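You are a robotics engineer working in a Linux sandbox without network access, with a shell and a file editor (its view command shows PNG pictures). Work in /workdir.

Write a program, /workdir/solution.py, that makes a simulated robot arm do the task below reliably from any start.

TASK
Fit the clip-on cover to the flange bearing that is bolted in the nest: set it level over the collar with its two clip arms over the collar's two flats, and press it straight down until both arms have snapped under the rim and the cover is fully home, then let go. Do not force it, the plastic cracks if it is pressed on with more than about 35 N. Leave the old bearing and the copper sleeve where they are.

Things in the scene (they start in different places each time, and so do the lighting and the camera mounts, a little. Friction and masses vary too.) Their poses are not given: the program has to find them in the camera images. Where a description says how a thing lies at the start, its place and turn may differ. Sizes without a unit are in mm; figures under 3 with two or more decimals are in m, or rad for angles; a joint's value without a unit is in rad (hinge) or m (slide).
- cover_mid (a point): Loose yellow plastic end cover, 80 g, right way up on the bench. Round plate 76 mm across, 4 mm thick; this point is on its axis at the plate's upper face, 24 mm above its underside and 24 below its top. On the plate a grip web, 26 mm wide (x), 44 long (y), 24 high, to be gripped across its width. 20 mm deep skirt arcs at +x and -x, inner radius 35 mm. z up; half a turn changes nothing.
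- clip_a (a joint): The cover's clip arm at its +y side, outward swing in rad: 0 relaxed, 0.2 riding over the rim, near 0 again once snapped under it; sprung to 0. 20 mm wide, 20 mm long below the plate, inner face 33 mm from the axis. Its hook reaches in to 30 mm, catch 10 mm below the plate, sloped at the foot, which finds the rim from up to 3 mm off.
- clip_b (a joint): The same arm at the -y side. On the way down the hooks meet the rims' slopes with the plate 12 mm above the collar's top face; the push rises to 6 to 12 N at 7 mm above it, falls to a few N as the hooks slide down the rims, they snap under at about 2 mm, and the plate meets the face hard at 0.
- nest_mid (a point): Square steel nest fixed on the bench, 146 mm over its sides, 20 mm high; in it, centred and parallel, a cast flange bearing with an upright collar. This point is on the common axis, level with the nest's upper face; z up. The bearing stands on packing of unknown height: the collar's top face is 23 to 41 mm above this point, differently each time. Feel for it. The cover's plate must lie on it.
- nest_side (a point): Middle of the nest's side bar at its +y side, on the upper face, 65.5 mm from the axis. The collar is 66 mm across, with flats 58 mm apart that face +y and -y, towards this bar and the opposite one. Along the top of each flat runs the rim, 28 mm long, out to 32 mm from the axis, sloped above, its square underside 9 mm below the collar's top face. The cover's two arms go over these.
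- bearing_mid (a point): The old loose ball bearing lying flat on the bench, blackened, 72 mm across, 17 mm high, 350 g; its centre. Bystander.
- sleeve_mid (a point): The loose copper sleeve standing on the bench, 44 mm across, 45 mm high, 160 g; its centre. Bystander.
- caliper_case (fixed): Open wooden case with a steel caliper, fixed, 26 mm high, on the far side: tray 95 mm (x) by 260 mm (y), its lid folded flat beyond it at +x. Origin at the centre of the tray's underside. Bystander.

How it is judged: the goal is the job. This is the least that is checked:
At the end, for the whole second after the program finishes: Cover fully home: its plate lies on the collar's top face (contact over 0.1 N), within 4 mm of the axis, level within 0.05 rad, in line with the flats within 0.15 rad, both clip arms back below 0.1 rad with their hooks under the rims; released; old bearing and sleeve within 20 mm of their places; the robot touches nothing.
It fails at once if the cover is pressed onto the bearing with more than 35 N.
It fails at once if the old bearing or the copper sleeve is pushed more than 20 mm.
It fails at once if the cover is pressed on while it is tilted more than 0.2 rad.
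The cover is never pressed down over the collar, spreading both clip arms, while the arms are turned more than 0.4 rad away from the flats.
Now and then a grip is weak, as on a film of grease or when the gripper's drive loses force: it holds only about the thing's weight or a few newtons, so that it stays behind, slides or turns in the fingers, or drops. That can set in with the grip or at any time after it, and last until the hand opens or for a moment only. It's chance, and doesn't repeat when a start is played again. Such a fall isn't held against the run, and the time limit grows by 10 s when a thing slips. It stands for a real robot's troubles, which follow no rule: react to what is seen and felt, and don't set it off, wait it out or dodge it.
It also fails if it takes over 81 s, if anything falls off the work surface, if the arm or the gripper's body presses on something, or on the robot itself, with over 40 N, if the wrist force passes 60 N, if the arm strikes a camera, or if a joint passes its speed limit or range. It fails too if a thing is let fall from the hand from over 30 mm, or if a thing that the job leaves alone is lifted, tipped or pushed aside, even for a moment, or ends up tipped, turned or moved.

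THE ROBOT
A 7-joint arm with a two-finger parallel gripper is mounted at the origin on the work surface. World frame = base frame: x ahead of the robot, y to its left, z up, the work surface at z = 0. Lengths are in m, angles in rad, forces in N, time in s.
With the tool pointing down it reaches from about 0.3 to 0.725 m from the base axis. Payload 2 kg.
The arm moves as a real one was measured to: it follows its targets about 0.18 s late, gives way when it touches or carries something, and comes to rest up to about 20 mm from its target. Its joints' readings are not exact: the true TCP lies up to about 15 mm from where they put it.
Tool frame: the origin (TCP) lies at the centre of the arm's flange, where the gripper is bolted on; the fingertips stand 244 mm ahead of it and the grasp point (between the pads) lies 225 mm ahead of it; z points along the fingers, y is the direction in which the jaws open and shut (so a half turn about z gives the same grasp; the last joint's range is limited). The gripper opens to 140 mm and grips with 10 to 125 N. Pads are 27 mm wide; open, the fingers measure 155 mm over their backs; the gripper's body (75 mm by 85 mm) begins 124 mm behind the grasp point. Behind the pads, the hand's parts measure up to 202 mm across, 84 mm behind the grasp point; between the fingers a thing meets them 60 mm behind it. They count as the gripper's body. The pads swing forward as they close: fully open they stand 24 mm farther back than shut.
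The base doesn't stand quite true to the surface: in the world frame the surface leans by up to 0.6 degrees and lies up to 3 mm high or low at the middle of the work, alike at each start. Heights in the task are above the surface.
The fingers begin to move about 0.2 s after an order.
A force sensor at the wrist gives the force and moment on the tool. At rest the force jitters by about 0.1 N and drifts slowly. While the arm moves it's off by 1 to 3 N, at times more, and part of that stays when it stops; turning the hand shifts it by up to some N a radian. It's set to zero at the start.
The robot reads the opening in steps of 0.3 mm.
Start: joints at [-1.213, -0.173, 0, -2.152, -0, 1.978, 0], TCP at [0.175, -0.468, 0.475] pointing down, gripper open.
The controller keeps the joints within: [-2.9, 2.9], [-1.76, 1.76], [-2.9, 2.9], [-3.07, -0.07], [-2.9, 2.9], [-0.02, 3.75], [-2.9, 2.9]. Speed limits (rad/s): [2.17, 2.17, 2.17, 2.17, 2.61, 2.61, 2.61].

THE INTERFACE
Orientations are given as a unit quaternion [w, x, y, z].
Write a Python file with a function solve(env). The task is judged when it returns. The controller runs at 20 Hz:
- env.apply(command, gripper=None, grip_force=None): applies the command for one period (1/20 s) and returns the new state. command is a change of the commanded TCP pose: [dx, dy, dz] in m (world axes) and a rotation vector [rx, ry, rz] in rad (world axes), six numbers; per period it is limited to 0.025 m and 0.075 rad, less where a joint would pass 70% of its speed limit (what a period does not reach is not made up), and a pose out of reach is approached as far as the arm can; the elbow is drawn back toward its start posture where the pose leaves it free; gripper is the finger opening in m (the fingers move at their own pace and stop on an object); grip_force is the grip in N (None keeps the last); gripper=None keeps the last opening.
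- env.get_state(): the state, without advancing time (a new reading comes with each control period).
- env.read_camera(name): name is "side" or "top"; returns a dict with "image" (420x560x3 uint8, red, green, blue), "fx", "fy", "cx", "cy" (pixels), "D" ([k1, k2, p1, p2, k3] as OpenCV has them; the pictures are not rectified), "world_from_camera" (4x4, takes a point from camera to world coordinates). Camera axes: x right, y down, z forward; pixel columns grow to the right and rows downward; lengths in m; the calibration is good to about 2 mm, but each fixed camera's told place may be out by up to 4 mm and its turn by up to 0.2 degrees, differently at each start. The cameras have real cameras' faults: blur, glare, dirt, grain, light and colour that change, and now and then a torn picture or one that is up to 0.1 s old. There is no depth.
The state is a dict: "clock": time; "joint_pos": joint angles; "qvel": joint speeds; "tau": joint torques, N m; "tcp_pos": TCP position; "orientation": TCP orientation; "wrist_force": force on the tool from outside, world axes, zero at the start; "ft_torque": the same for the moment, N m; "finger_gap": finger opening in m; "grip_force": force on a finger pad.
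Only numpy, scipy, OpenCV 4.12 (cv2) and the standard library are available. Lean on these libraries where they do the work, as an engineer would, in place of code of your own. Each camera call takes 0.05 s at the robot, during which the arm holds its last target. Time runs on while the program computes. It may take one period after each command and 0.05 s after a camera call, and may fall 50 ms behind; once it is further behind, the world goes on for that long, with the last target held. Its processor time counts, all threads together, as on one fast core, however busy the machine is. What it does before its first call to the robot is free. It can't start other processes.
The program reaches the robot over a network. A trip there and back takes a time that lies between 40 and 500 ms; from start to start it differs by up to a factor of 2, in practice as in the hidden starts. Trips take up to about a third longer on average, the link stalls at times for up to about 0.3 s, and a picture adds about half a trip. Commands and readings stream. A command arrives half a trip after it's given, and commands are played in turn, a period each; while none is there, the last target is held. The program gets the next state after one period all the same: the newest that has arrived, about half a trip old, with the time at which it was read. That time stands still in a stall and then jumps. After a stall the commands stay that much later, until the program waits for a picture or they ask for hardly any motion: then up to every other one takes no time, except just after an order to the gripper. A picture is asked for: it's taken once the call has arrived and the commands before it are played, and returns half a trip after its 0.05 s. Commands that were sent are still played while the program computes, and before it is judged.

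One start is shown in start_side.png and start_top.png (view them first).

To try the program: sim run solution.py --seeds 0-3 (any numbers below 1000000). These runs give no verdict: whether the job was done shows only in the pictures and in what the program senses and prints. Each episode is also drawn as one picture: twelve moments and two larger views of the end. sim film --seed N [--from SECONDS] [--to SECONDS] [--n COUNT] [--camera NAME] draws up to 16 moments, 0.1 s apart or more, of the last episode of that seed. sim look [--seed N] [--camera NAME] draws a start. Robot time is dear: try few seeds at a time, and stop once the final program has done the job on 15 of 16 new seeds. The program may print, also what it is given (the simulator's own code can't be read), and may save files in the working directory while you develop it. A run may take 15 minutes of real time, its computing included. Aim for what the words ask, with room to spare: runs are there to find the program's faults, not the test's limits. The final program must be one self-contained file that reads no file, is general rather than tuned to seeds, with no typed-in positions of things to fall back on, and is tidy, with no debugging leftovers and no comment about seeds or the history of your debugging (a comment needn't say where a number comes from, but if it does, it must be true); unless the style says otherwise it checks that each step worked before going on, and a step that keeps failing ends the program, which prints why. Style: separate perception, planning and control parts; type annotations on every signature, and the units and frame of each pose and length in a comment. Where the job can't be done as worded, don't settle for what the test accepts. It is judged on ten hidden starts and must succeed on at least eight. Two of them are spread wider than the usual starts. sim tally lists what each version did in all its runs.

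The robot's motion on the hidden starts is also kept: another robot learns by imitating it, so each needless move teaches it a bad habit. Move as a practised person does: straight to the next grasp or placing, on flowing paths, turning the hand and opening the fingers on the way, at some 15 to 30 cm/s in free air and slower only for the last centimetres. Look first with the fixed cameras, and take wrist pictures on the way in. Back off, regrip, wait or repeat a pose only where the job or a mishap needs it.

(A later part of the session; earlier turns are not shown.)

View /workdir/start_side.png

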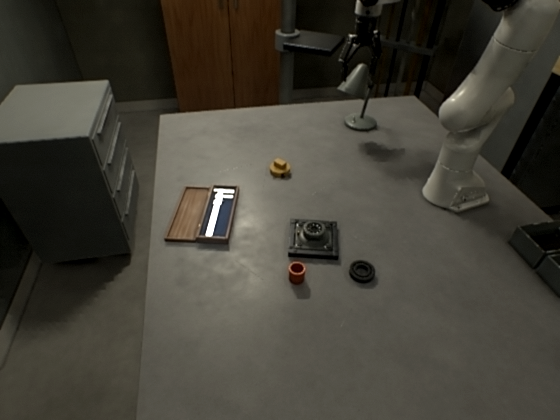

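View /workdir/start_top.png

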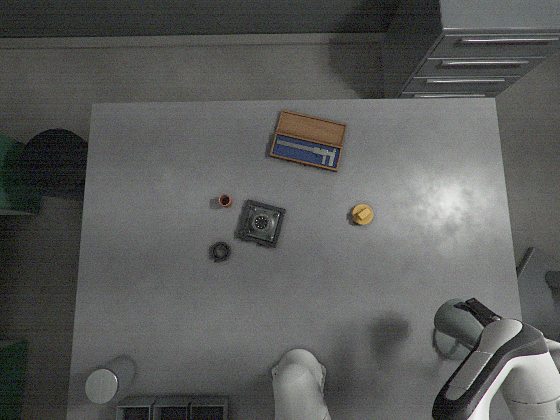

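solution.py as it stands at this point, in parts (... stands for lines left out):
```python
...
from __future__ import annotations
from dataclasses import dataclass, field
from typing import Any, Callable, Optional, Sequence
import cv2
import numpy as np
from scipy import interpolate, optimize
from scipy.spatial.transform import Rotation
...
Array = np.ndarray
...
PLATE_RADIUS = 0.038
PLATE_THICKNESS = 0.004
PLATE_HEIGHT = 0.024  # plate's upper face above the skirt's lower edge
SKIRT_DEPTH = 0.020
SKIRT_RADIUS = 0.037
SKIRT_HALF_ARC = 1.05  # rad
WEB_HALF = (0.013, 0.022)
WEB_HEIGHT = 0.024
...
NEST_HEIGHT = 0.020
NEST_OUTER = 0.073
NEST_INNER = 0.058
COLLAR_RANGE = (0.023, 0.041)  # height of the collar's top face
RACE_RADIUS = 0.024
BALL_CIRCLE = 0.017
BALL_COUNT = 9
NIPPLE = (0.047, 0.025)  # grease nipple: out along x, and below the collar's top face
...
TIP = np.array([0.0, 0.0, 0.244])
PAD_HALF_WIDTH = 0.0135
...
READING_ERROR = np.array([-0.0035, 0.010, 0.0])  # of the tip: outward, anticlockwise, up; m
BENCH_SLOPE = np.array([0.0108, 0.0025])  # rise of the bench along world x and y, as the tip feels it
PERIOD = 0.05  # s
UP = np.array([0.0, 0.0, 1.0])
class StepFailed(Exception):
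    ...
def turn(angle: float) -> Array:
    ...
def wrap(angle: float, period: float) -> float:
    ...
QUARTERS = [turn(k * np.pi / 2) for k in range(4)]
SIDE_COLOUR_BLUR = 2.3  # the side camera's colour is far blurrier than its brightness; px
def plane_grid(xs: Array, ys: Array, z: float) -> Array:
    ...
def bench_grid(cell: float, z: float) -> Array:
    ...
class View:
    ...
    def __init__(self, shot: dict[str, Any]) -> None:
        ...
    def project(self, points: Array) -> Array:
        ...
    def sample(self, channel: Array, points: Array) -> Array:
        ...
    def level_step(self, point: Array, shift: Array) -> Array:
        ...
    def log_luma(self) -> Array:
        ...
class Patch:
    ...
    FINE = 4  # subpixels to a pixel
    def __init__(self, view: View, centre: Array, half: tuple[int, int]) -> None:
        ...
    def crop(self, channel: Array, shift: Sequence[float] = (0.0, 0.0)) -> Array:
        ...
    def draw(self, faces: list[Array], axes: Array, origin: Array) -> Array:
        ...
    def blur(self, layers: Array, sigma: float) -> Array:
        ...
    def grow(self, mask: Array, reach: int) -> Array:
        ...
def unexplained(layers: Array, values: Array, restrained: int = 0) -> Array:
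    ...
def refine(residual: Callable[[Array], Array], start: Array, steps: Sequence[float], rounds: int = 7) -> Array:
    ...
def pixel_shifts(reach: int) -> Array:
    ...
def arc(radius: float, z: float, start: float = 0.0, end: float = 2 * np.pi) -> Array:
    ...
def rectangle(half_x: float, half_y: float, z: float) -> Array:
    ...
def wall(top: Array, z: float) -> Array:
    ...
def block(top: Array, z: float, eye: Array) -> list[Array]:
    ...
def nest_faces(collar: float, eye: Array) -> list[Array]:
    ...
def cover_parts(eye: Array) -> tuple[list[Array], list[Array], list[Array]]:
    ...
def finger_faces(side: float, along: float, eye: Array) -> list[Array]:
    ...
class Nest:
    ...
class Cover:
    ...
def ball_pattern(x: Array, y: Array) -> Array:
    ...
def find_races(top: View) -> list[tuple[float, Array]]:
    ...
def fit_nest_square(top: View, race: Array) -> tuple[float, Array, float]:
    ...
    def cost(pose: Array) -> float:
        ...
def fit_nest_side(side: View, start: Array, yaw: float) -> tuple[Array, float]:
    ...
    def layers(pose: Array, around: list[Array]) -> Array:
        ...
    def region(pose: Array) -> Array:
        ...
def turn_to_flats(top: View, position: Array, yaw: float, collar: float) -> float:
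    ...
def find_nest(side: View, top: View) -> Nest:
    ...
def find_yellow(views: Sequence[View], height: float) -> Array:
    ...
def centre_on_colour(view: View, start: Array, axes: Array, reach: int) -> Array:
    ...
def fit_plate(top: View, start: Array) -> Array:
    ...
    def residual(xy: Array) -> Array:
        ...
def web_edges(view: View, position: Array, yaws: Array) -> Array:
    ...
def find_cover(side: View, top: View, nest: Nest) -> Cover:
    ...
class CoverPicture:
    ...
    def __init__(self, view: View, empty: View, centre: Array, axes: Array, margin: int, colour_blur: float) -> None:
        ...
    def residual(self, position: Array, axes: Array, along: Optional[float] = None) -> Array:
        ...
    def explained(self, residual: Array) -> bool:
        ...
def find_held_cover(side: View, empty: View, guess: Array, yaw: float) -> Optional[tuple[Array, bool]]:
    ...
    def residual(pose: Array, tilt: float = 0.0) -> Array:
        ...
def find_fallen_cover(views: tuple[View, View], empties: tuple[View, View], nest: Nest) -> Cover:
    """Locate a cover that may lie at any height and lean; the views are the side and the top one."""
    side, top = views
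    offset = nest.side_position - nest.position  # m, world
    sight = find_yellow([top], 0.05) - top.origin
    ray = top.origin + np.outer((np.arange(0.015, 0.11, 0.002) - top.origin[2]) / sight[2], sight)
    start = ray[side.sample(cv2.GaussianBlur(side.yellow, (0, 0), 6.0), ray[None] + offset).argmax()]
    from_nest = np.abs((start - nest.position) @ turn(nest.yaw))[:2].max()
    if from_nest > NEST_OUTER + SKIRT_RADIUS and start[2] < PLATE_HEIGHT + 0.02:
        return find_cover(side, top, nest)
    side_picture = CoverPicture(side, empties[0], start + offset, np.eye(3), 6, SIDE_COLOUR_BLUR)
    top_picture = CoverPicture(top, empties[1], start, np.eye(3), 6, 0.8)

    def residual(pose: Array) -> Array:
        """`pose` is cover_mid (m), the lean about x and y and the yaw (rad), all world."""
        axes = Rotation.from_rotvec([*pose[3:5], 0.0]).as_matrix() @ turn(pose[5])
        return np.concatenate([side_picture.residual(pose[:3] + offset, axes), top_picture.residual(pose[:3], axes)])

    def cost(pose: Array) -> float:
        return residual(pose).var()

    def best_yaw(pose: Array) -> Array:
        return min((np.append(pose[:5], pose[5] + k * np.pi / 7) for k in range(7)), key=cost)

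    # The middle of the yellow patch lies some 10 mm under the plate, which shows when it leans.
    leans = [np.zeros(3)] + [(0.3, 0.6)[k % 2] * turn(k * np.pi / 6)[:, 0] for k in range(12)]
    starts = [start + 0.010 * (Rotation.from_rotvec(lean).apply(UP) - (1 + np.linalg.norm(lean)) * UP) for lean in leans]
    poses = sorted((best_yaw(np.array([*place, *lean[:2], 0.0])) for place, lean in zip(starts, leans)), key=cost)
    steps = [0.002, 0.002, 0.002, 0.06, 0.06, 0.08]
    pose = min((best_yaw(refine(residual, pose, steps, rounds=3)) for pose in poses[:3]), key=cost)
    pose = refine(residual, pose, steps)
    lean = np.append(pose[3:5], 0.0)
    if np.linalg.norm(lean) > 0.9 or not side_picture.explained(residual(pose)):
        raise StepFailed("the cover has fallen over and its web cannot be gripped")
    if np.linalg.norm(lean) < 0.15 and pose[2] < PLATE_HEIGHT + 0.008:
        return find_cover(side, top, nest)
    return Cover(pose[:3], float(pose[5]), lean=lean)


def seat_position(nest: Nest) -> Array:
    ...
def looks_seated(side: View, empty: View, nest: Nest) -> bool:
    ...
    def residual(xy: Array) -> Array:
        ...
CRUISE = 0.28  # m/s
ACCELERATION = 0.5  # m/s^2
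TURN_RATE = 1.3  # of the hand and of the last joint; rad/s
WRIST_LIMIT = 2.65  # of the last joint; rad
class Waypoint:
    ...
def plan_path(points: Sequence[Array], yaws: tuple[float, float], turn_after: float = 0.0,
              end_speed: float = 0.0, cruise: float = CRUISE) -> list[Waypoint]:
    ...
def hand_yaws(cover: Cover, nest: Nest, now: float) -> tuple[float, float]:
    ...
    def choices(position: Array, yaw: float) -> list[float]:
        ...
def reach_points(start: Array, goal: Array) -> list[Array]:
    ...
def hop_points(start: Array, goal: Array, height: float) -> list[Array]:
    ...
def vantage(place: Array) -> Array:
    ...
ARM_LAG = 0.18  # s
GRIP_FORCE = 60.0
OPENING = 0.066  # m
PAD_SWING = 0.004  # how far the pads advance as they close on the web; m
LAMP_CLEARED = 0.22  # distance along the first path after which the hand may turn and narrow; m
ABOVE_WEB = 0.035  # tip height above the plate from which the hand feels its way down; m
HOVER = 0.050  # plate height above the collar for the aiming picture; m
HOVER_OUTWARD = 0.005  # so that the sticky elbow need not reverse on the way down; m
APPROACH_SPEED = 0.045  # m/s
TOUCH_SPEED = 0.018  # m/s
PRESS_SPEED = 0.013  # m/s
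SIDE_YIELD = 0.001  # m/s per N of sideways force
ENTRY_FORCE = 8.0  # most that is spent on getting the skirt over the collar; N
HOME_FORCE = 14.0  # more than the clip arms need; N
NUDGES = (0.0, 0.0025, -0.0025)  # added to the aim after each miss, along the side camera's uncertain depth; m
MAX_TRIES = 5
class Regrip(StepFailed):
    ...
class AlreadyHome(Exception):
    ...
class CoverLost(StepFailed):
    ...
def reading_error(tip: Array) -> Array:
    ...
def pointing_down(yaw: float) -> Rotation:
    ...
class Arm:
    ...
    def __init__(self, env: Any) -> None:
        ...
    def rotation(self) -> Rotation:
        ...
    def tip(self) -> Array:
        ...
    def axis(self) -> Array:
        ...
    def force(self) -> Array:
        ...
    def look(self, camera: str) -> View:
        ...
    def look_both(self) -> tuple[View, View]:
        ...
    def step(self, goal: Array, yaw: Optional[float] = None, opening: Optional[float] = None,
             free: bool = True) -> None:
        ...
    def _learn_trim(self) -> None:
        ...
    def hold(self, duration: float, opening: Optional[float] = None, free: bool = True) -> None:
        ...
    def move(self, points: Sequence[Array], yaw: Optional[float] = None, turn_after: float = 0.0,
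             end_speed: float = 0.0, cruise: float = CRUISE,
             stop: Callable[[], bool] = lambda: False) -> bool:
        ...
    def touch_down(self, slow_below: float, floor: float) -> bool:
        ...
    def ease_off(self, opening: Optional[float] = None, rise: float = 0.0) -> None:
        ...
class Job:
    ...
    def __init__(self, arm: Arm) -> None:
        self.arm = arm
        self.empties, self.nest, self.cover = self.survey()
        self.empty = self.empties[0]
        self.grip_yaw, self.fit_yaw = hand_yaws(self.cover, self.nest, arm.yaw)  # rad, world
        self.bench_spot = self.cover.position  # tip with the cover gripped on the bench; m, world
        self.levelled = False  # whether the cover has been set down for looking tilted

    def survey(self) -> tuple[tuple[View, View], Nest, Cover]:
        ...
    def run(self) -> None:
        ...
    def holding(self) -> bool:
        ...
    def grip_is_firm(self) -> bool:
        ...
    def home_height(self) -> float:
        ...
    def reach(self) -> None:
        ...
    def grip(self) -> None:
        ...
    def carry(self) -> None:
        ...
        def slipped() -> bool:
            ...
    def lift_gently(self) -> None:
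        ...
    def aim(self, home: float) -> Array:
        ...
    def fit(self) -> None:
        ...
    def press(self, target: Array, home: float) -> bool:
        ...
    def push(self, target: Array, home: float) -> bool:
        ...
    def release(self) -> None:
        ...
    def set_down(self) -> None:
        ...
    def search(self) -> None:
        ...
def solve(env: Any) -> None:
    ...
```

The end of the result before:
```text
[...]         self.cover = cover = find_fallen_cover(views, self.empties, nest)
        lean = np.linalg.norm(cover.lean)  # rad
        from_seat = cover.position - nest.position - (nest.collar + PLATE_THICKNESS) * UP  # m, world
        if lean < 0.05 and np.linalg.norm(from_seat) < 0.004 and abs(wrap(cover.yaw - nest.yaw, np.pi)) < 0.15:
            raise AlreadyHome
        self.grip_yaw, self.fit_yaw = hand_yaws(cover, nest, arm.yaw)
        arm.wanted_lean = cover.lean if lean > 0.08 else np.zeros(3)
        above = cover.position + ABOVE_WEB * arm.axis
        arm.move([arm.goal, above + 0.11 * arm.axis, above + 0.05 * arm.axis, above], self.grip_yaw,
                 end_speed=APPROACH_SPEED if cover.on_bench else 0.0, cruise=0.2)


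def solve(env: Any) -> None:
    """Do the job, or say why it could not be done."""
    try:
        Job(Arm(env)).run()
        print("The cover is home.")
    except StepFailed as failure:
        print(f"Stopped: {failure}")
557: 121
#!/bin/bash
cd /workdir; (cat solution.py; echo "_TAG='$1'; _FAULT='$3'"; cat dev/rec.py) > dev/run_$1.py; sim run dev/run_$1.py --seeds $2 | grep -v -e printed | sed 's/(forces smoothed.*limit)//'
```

```bash
cd /workdir && python3 - <<'E'
s=open('solution.py').read()
s=s.replace("""    starts = [start + 0.010 * (Rotation.from_rotvec(lean).apply(UP) - (1 + np.linalg.norm(lean)) * UP) for lean in leans]
""","""    starts = [start + 0.010 * (Rotation.from_rotvec(lean).apply(UP) - (1 + np.linalg.norm(lean)) * UP)
              for lean in leans]
""")
s=s.replace("        self.empty = self.empties[0]\n","        self.empty = self.empties[0]  # the side view of the bare nest\n")
open('solution.py','w').write(s)
E
awk 'length>120{print NR": "length}' solution.py; md5sum solution.py; sim run solution.py --seeds 100-103
```

```text
881af17f26b34454314f7bcf41a8f5e4  solution.py
seed 100: ran (18.63 s, 0.33 s of it while the program computed)
  peaks (forces smoothed over 0.04 s; joint_speed as a share of its limit): {'wrist_N': 19.03, 'joint_speed': 0.48}
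  printed:
    The cover is home.
seed 101: ran (17.32 s, 0.46 s of it while the program computed)
  peaks (forces smoothed over 0.04 s; joint_speed as a share of its limit): {'wrist_N': 17.39, 'joint_speed': 0.51}
  printed:
    The cover is home.
seed 102: ran (18.47 s, 0.36 s of it while the program computed)
  peaks (forces smoothed over 0.04 s; joint_speed as a share of its limit): {'wrist_N': 18.83, 'joint_speed': 0.47}
  printed:
    The cover is home.
seed 103: ran (17.59 s, 0.36 s of it while the program computed)
  peaks (forces smoothed over 0.04 s; joint_speed as a share of its limit): {'wrist_N': 18.47, 'joint_speed': 0.24}
  printed:
    The cover is home.
seed 100 drawn, picture: /workdir/pics/film_60_100.png
seed 101 drawn, picture: /workdir/pics/film_60_101.png
seed 102 drawn, picture: /workdir/pics/film_60_102.png
seed 103 drawn, picture: /workdir/pics/film_60_103.png
4 run
```

View /workdir/pics/film_60_100.png

View /workdir/pics/film_60_103.png

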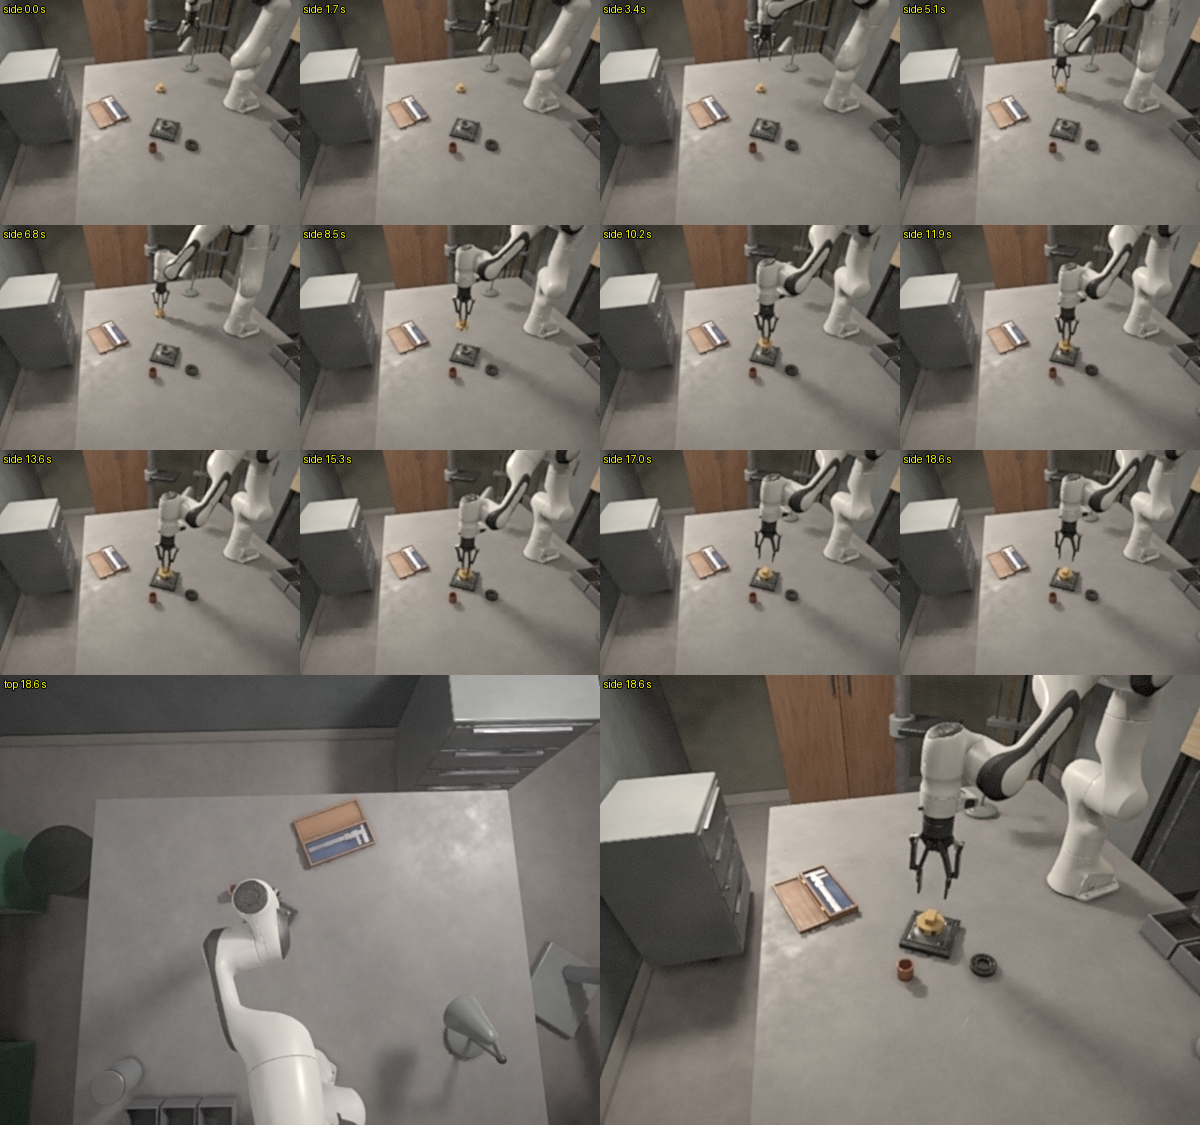

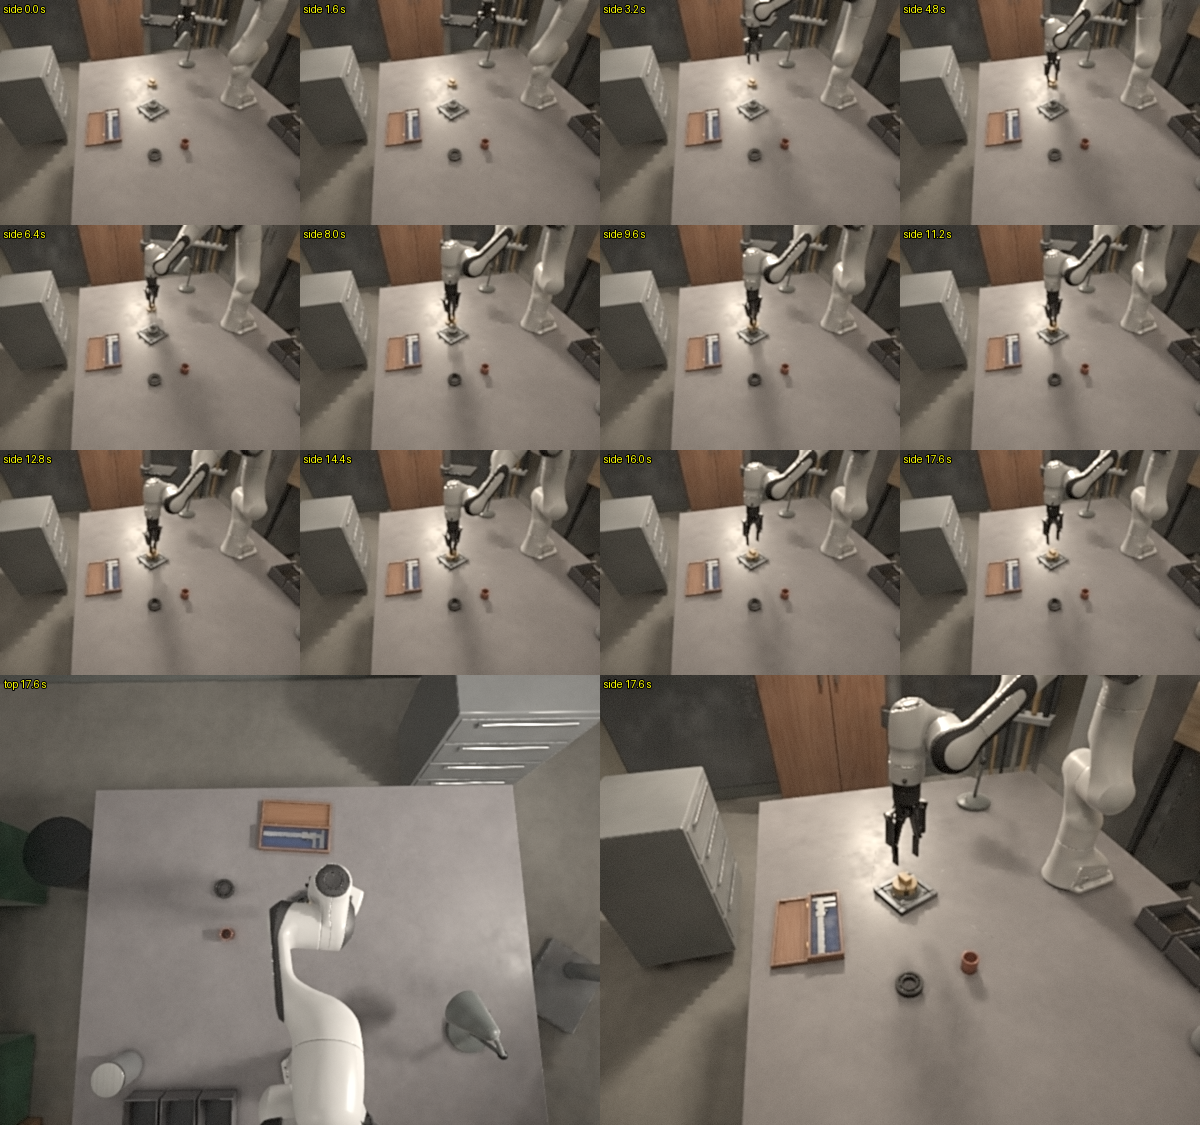

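```bash
cd /workdir && sim run solution.py --seeds 104-107 | sed 's/(forces smoothed.*limit)//'
```

```text
seed 104: ran (19.35 s, 0.34 s of it while the program computed)
  peaks : {'wrist_N': 17.76, 'joint_speed': 0.32}
  printed:
    The cover is home.
seed 105: ran (18.55 s, 0.31 s of it while the program computed)
  peaks : {'wrist_N': 16.93, 'joint_speed': 0.35}
  printed:
    The cover is home.
seed 106: ran (19.34 s, 0.34 s of it while the program computed)
  peaks : {'wrist_N': 17.56, 'joint_speed': 0.36}
  printed:
    The cover is home.
seed 107: ran (19.18 s, 0.35 s of it while the program computed)
  peaks : {'wrist_N': 18.54, 'joint_speed': 0.5}
  printed:
    The cover is home.
seed 104 drawn, picture: /workdir/pics/film_64_104.png
seed 105 drawn, picture: /workdir/pics/film_64_105.png
seed 106 drawn, picture: /workdir/pics/film_64_106.png
seed 107 drawn, picture: /workdir/pics/film_64_107.png
4 run
```

```bash
cd /workdir && sim run solution.py --seeds 108-111 | sed 's/(forces smoothed.*limit)//'
```

```text
seed 108: ran (18.51 s, 0.36 s of it while the program computed)
  peaks : {'wrist_N': 18.01, 'joint_speed': 0.51}
  printed:
    The cover is home.
seed 109: ran (17.7 s, 0.28 s of it while the program computed)
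  peaks : {'wrist_N': 19.05, 'joint_speed': 0.51}
  printed:
    The cover is home.
seed 110: ran (19.59 s, 0.31 s of it while the program computed)
  peaks : {'wrist_N': 18.86, 'joint_speed': 0.51}
  printed:
    The cover is home.
seed 111: ran (19.46 s, 0.33 s of it while the program computed)
  peaks : {'wrist_N': 18.18, 'joint_speed': 0.38}
  printed:
    The cover is home.
seed 108 drawn, picture: /workdir/pics/film_68_108.png
seed 109 drawn, picture: /workdir/pics/film_68_109.png
seed 110 drawn, picture: /workdir/pics/film_68_110.png
seed 111 drawn, picture: /workdir/pics/film_68_111.png
4 run
```

```bash
cd /workdir && sim run solution.py --seeds 112-115 | sed 's/(forces smoothed.*limit)//'
```

```text
seed 112: ran (18.13 s, 0.43 s of it while the program computed)
  peaks : {'wrist_N': 18.85, 'joint_speed': 0.43}
  printed:
    The cover is home.
seed 113: ran (18.61 s, 0.36 s of it while the program computed)
  peaks : {'wrist_N': 17.18, 'joint_speed': 0.36}
  printed:
    The cover is home.
seed 114: ran (20.78 s, 0.36 s of it while the program computed)
  peaks : {'wrist_N': 17.55, 'joint_speed': 0.38}
  printed:
    The cover is home.
seed 115: ran (19.63 s, 0.34 s of it while the program computed)
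  peaks : {'wrist_N': 20.1, 'joint_speed': 0.52}
  printed:
    The cover is home.
seed 112 drawn, picture: /workdir/pics/film_72_112.png
seed 113 drawn, picture: /workdir/pics/film_72_113.png
seed 114 drawn, picture: /workdir/pics/film_72_114.png
seed 115 drawn, picture: /workdir/pics/film_72_115.png
4 run
```

```bash
cd /workdir && python3 - <<'E'
import cv2,glob,numpy as np
tiles=[]
for s in range(100,116):
    im=cv2.imread(glob.glob(f'pics/film_*_{s}.png')[0])[675:,600:]
    f=cv2.GaussianBlur(im.astype(np.float32),(0,0),3)
    b,g,r=cv2.split(f); y=g-b-0.8*np.abs(r-g)
    m=np.zeros_like(y); m[150:350,240:440]=1
    v,u=np.unravel_index((y*m).argmax(),y.shape)
    t=cv2.resize(im[v-36:v+44,u-45:u+45],None,fx=4,fy=4,interpolation=cv2.INTER_CUBIC)
    cv2.putText(t,str(s),(5,22),0,0.8,(0,255,255),2); tiles.append(t)
cv2.imwrite('dev/ends.png',np.vstack([np.hstack(tiles[i:i+4]) for i in range(0,16,4)]))
E
sim tally | tail -40; md5sum solution.py
```

View /workdir/dev/ends.png

```text
versions 1-2: 20 runs
version 3, dev/exp.py: 2 runs, on seeds 5-6; peak wrist force 61 N, highest fall 0 mm, largest shift of a thing to be left alone 0 mm
version 4, dev/exp.py: 1 runs, on seeds 5; peak wrist force 14 N, highest fall 0 mm, largest shift of a thing to be left alone 0 mm
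version 5, dev/run_a.py: 4 runs, on seeds 0-3; peak wrist force 43 N, highest fall 0 mm, largest shift of a thing to be left alone 0 mm
version 6, dev/run_b.py: 4 runs, on seeds 1,3-5; peak wrist force 19 N, highest fall 0 mm, largest shift of a thing to be left alone 0 mm
version 7, dev/run_b.py: 8 runs, on seeds 6-13; peak wrist force 20 N, highest fall 0 mm, largest shift of a thing to be left alone 0 mm
version 8, dev/run_c.py: 8 runs, on seeds 14-21; peak wrist force 19 N, highest fall 0 mm, largest shift of a thing to be left alone 0 mm
version 9, dev/run_d.py: 1 runs, on seeds 18; peak wrist force 18 N, highest fall 0 mm, largest shift of a thing to be left alone 0 mm
version 10, dev/run_F1.py: 2 runs, on seeds 22-23; peak wrist force 22 N, highest fall 85 mm, largest shift of a thing to be left alone 0 mm
version 11, dev/run_F2.py: 2 runs, on seeds 24-25; peak wrist force 19 N, highest fall 22 mm, largest shift of a thing to be left alone 0 mm
version 12, dev/run_F1.py: 2 runs, on seeds 23,26; peak wrist force 18 N, highest fall 59 mm, largest shift of a thing to be left alone 0 mm
version 13, dev/run_F2.py: 2 runs, on seeds 25,27; peak wrist force 23 N, highest fall 23 mm, largest shift of a thing to be left alone 0 mm
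version 14, solution.py as it stands: 16 runs, on seeds 100-115; peak wrist force 20 N, highest fall 0 mm, largest shift of a thing to be left alone 0 mm
881af17f26b34454314f7bcf41a8f5e4  solution.py
```

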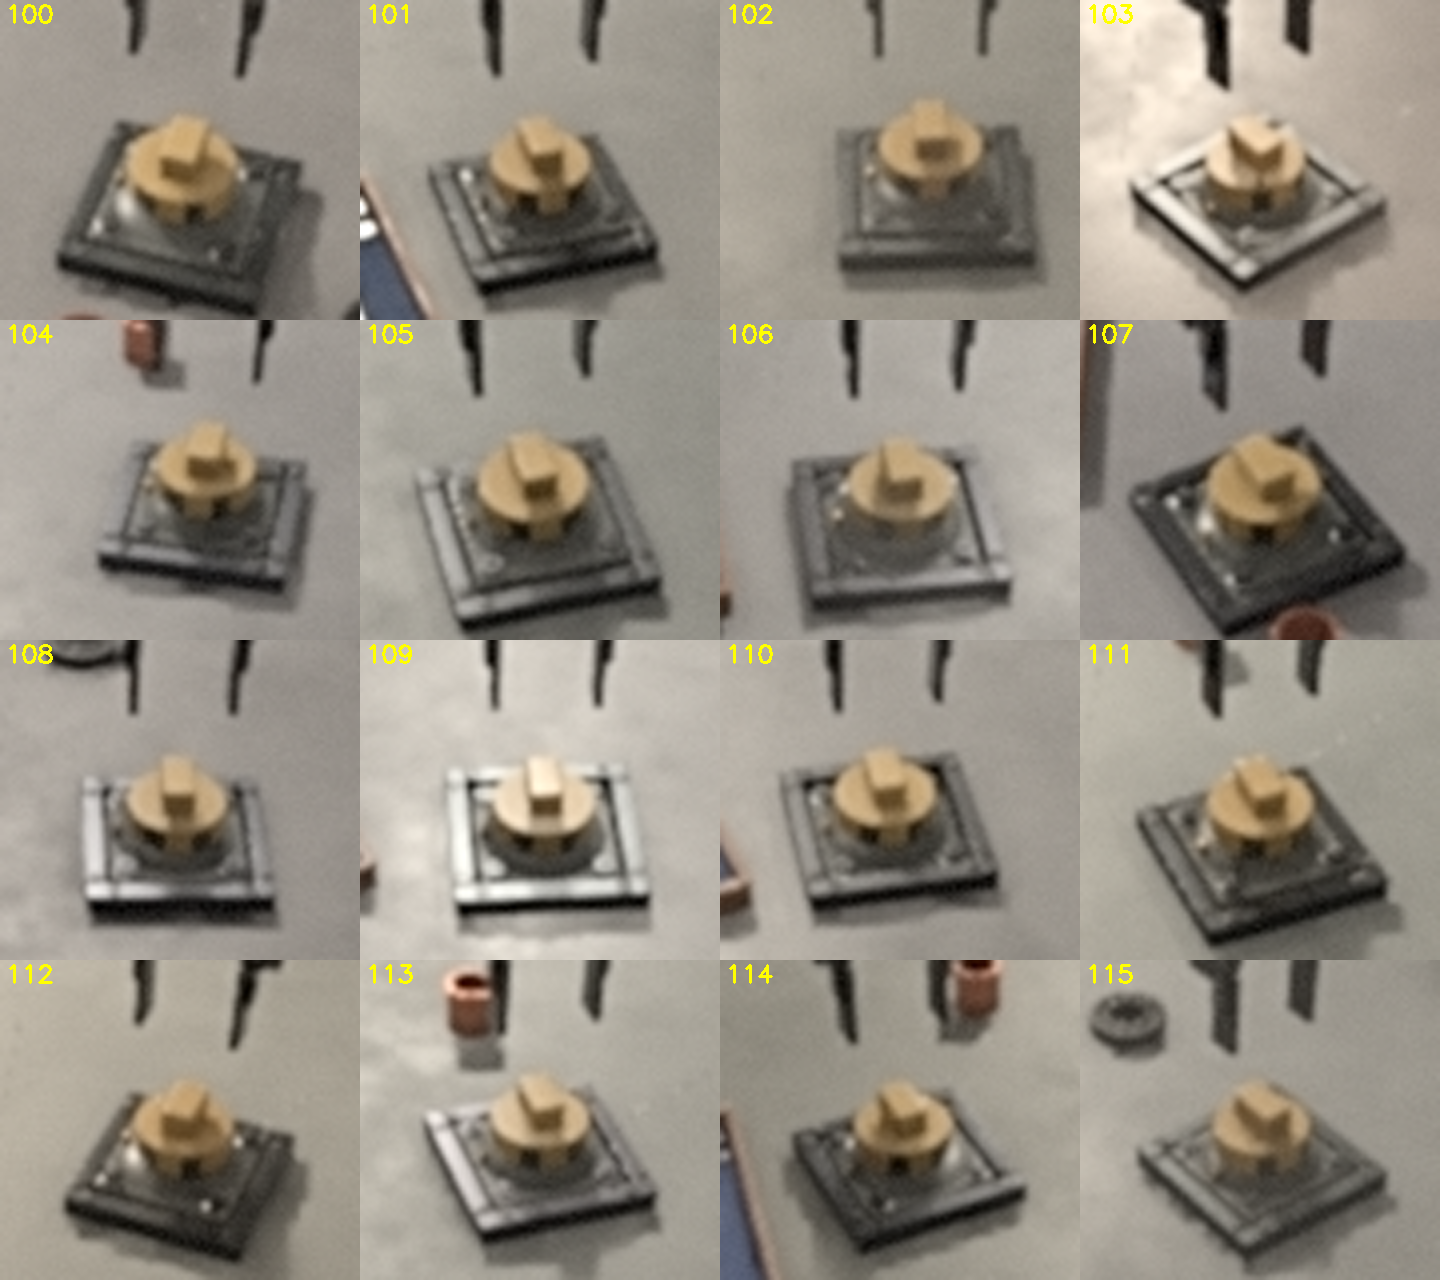

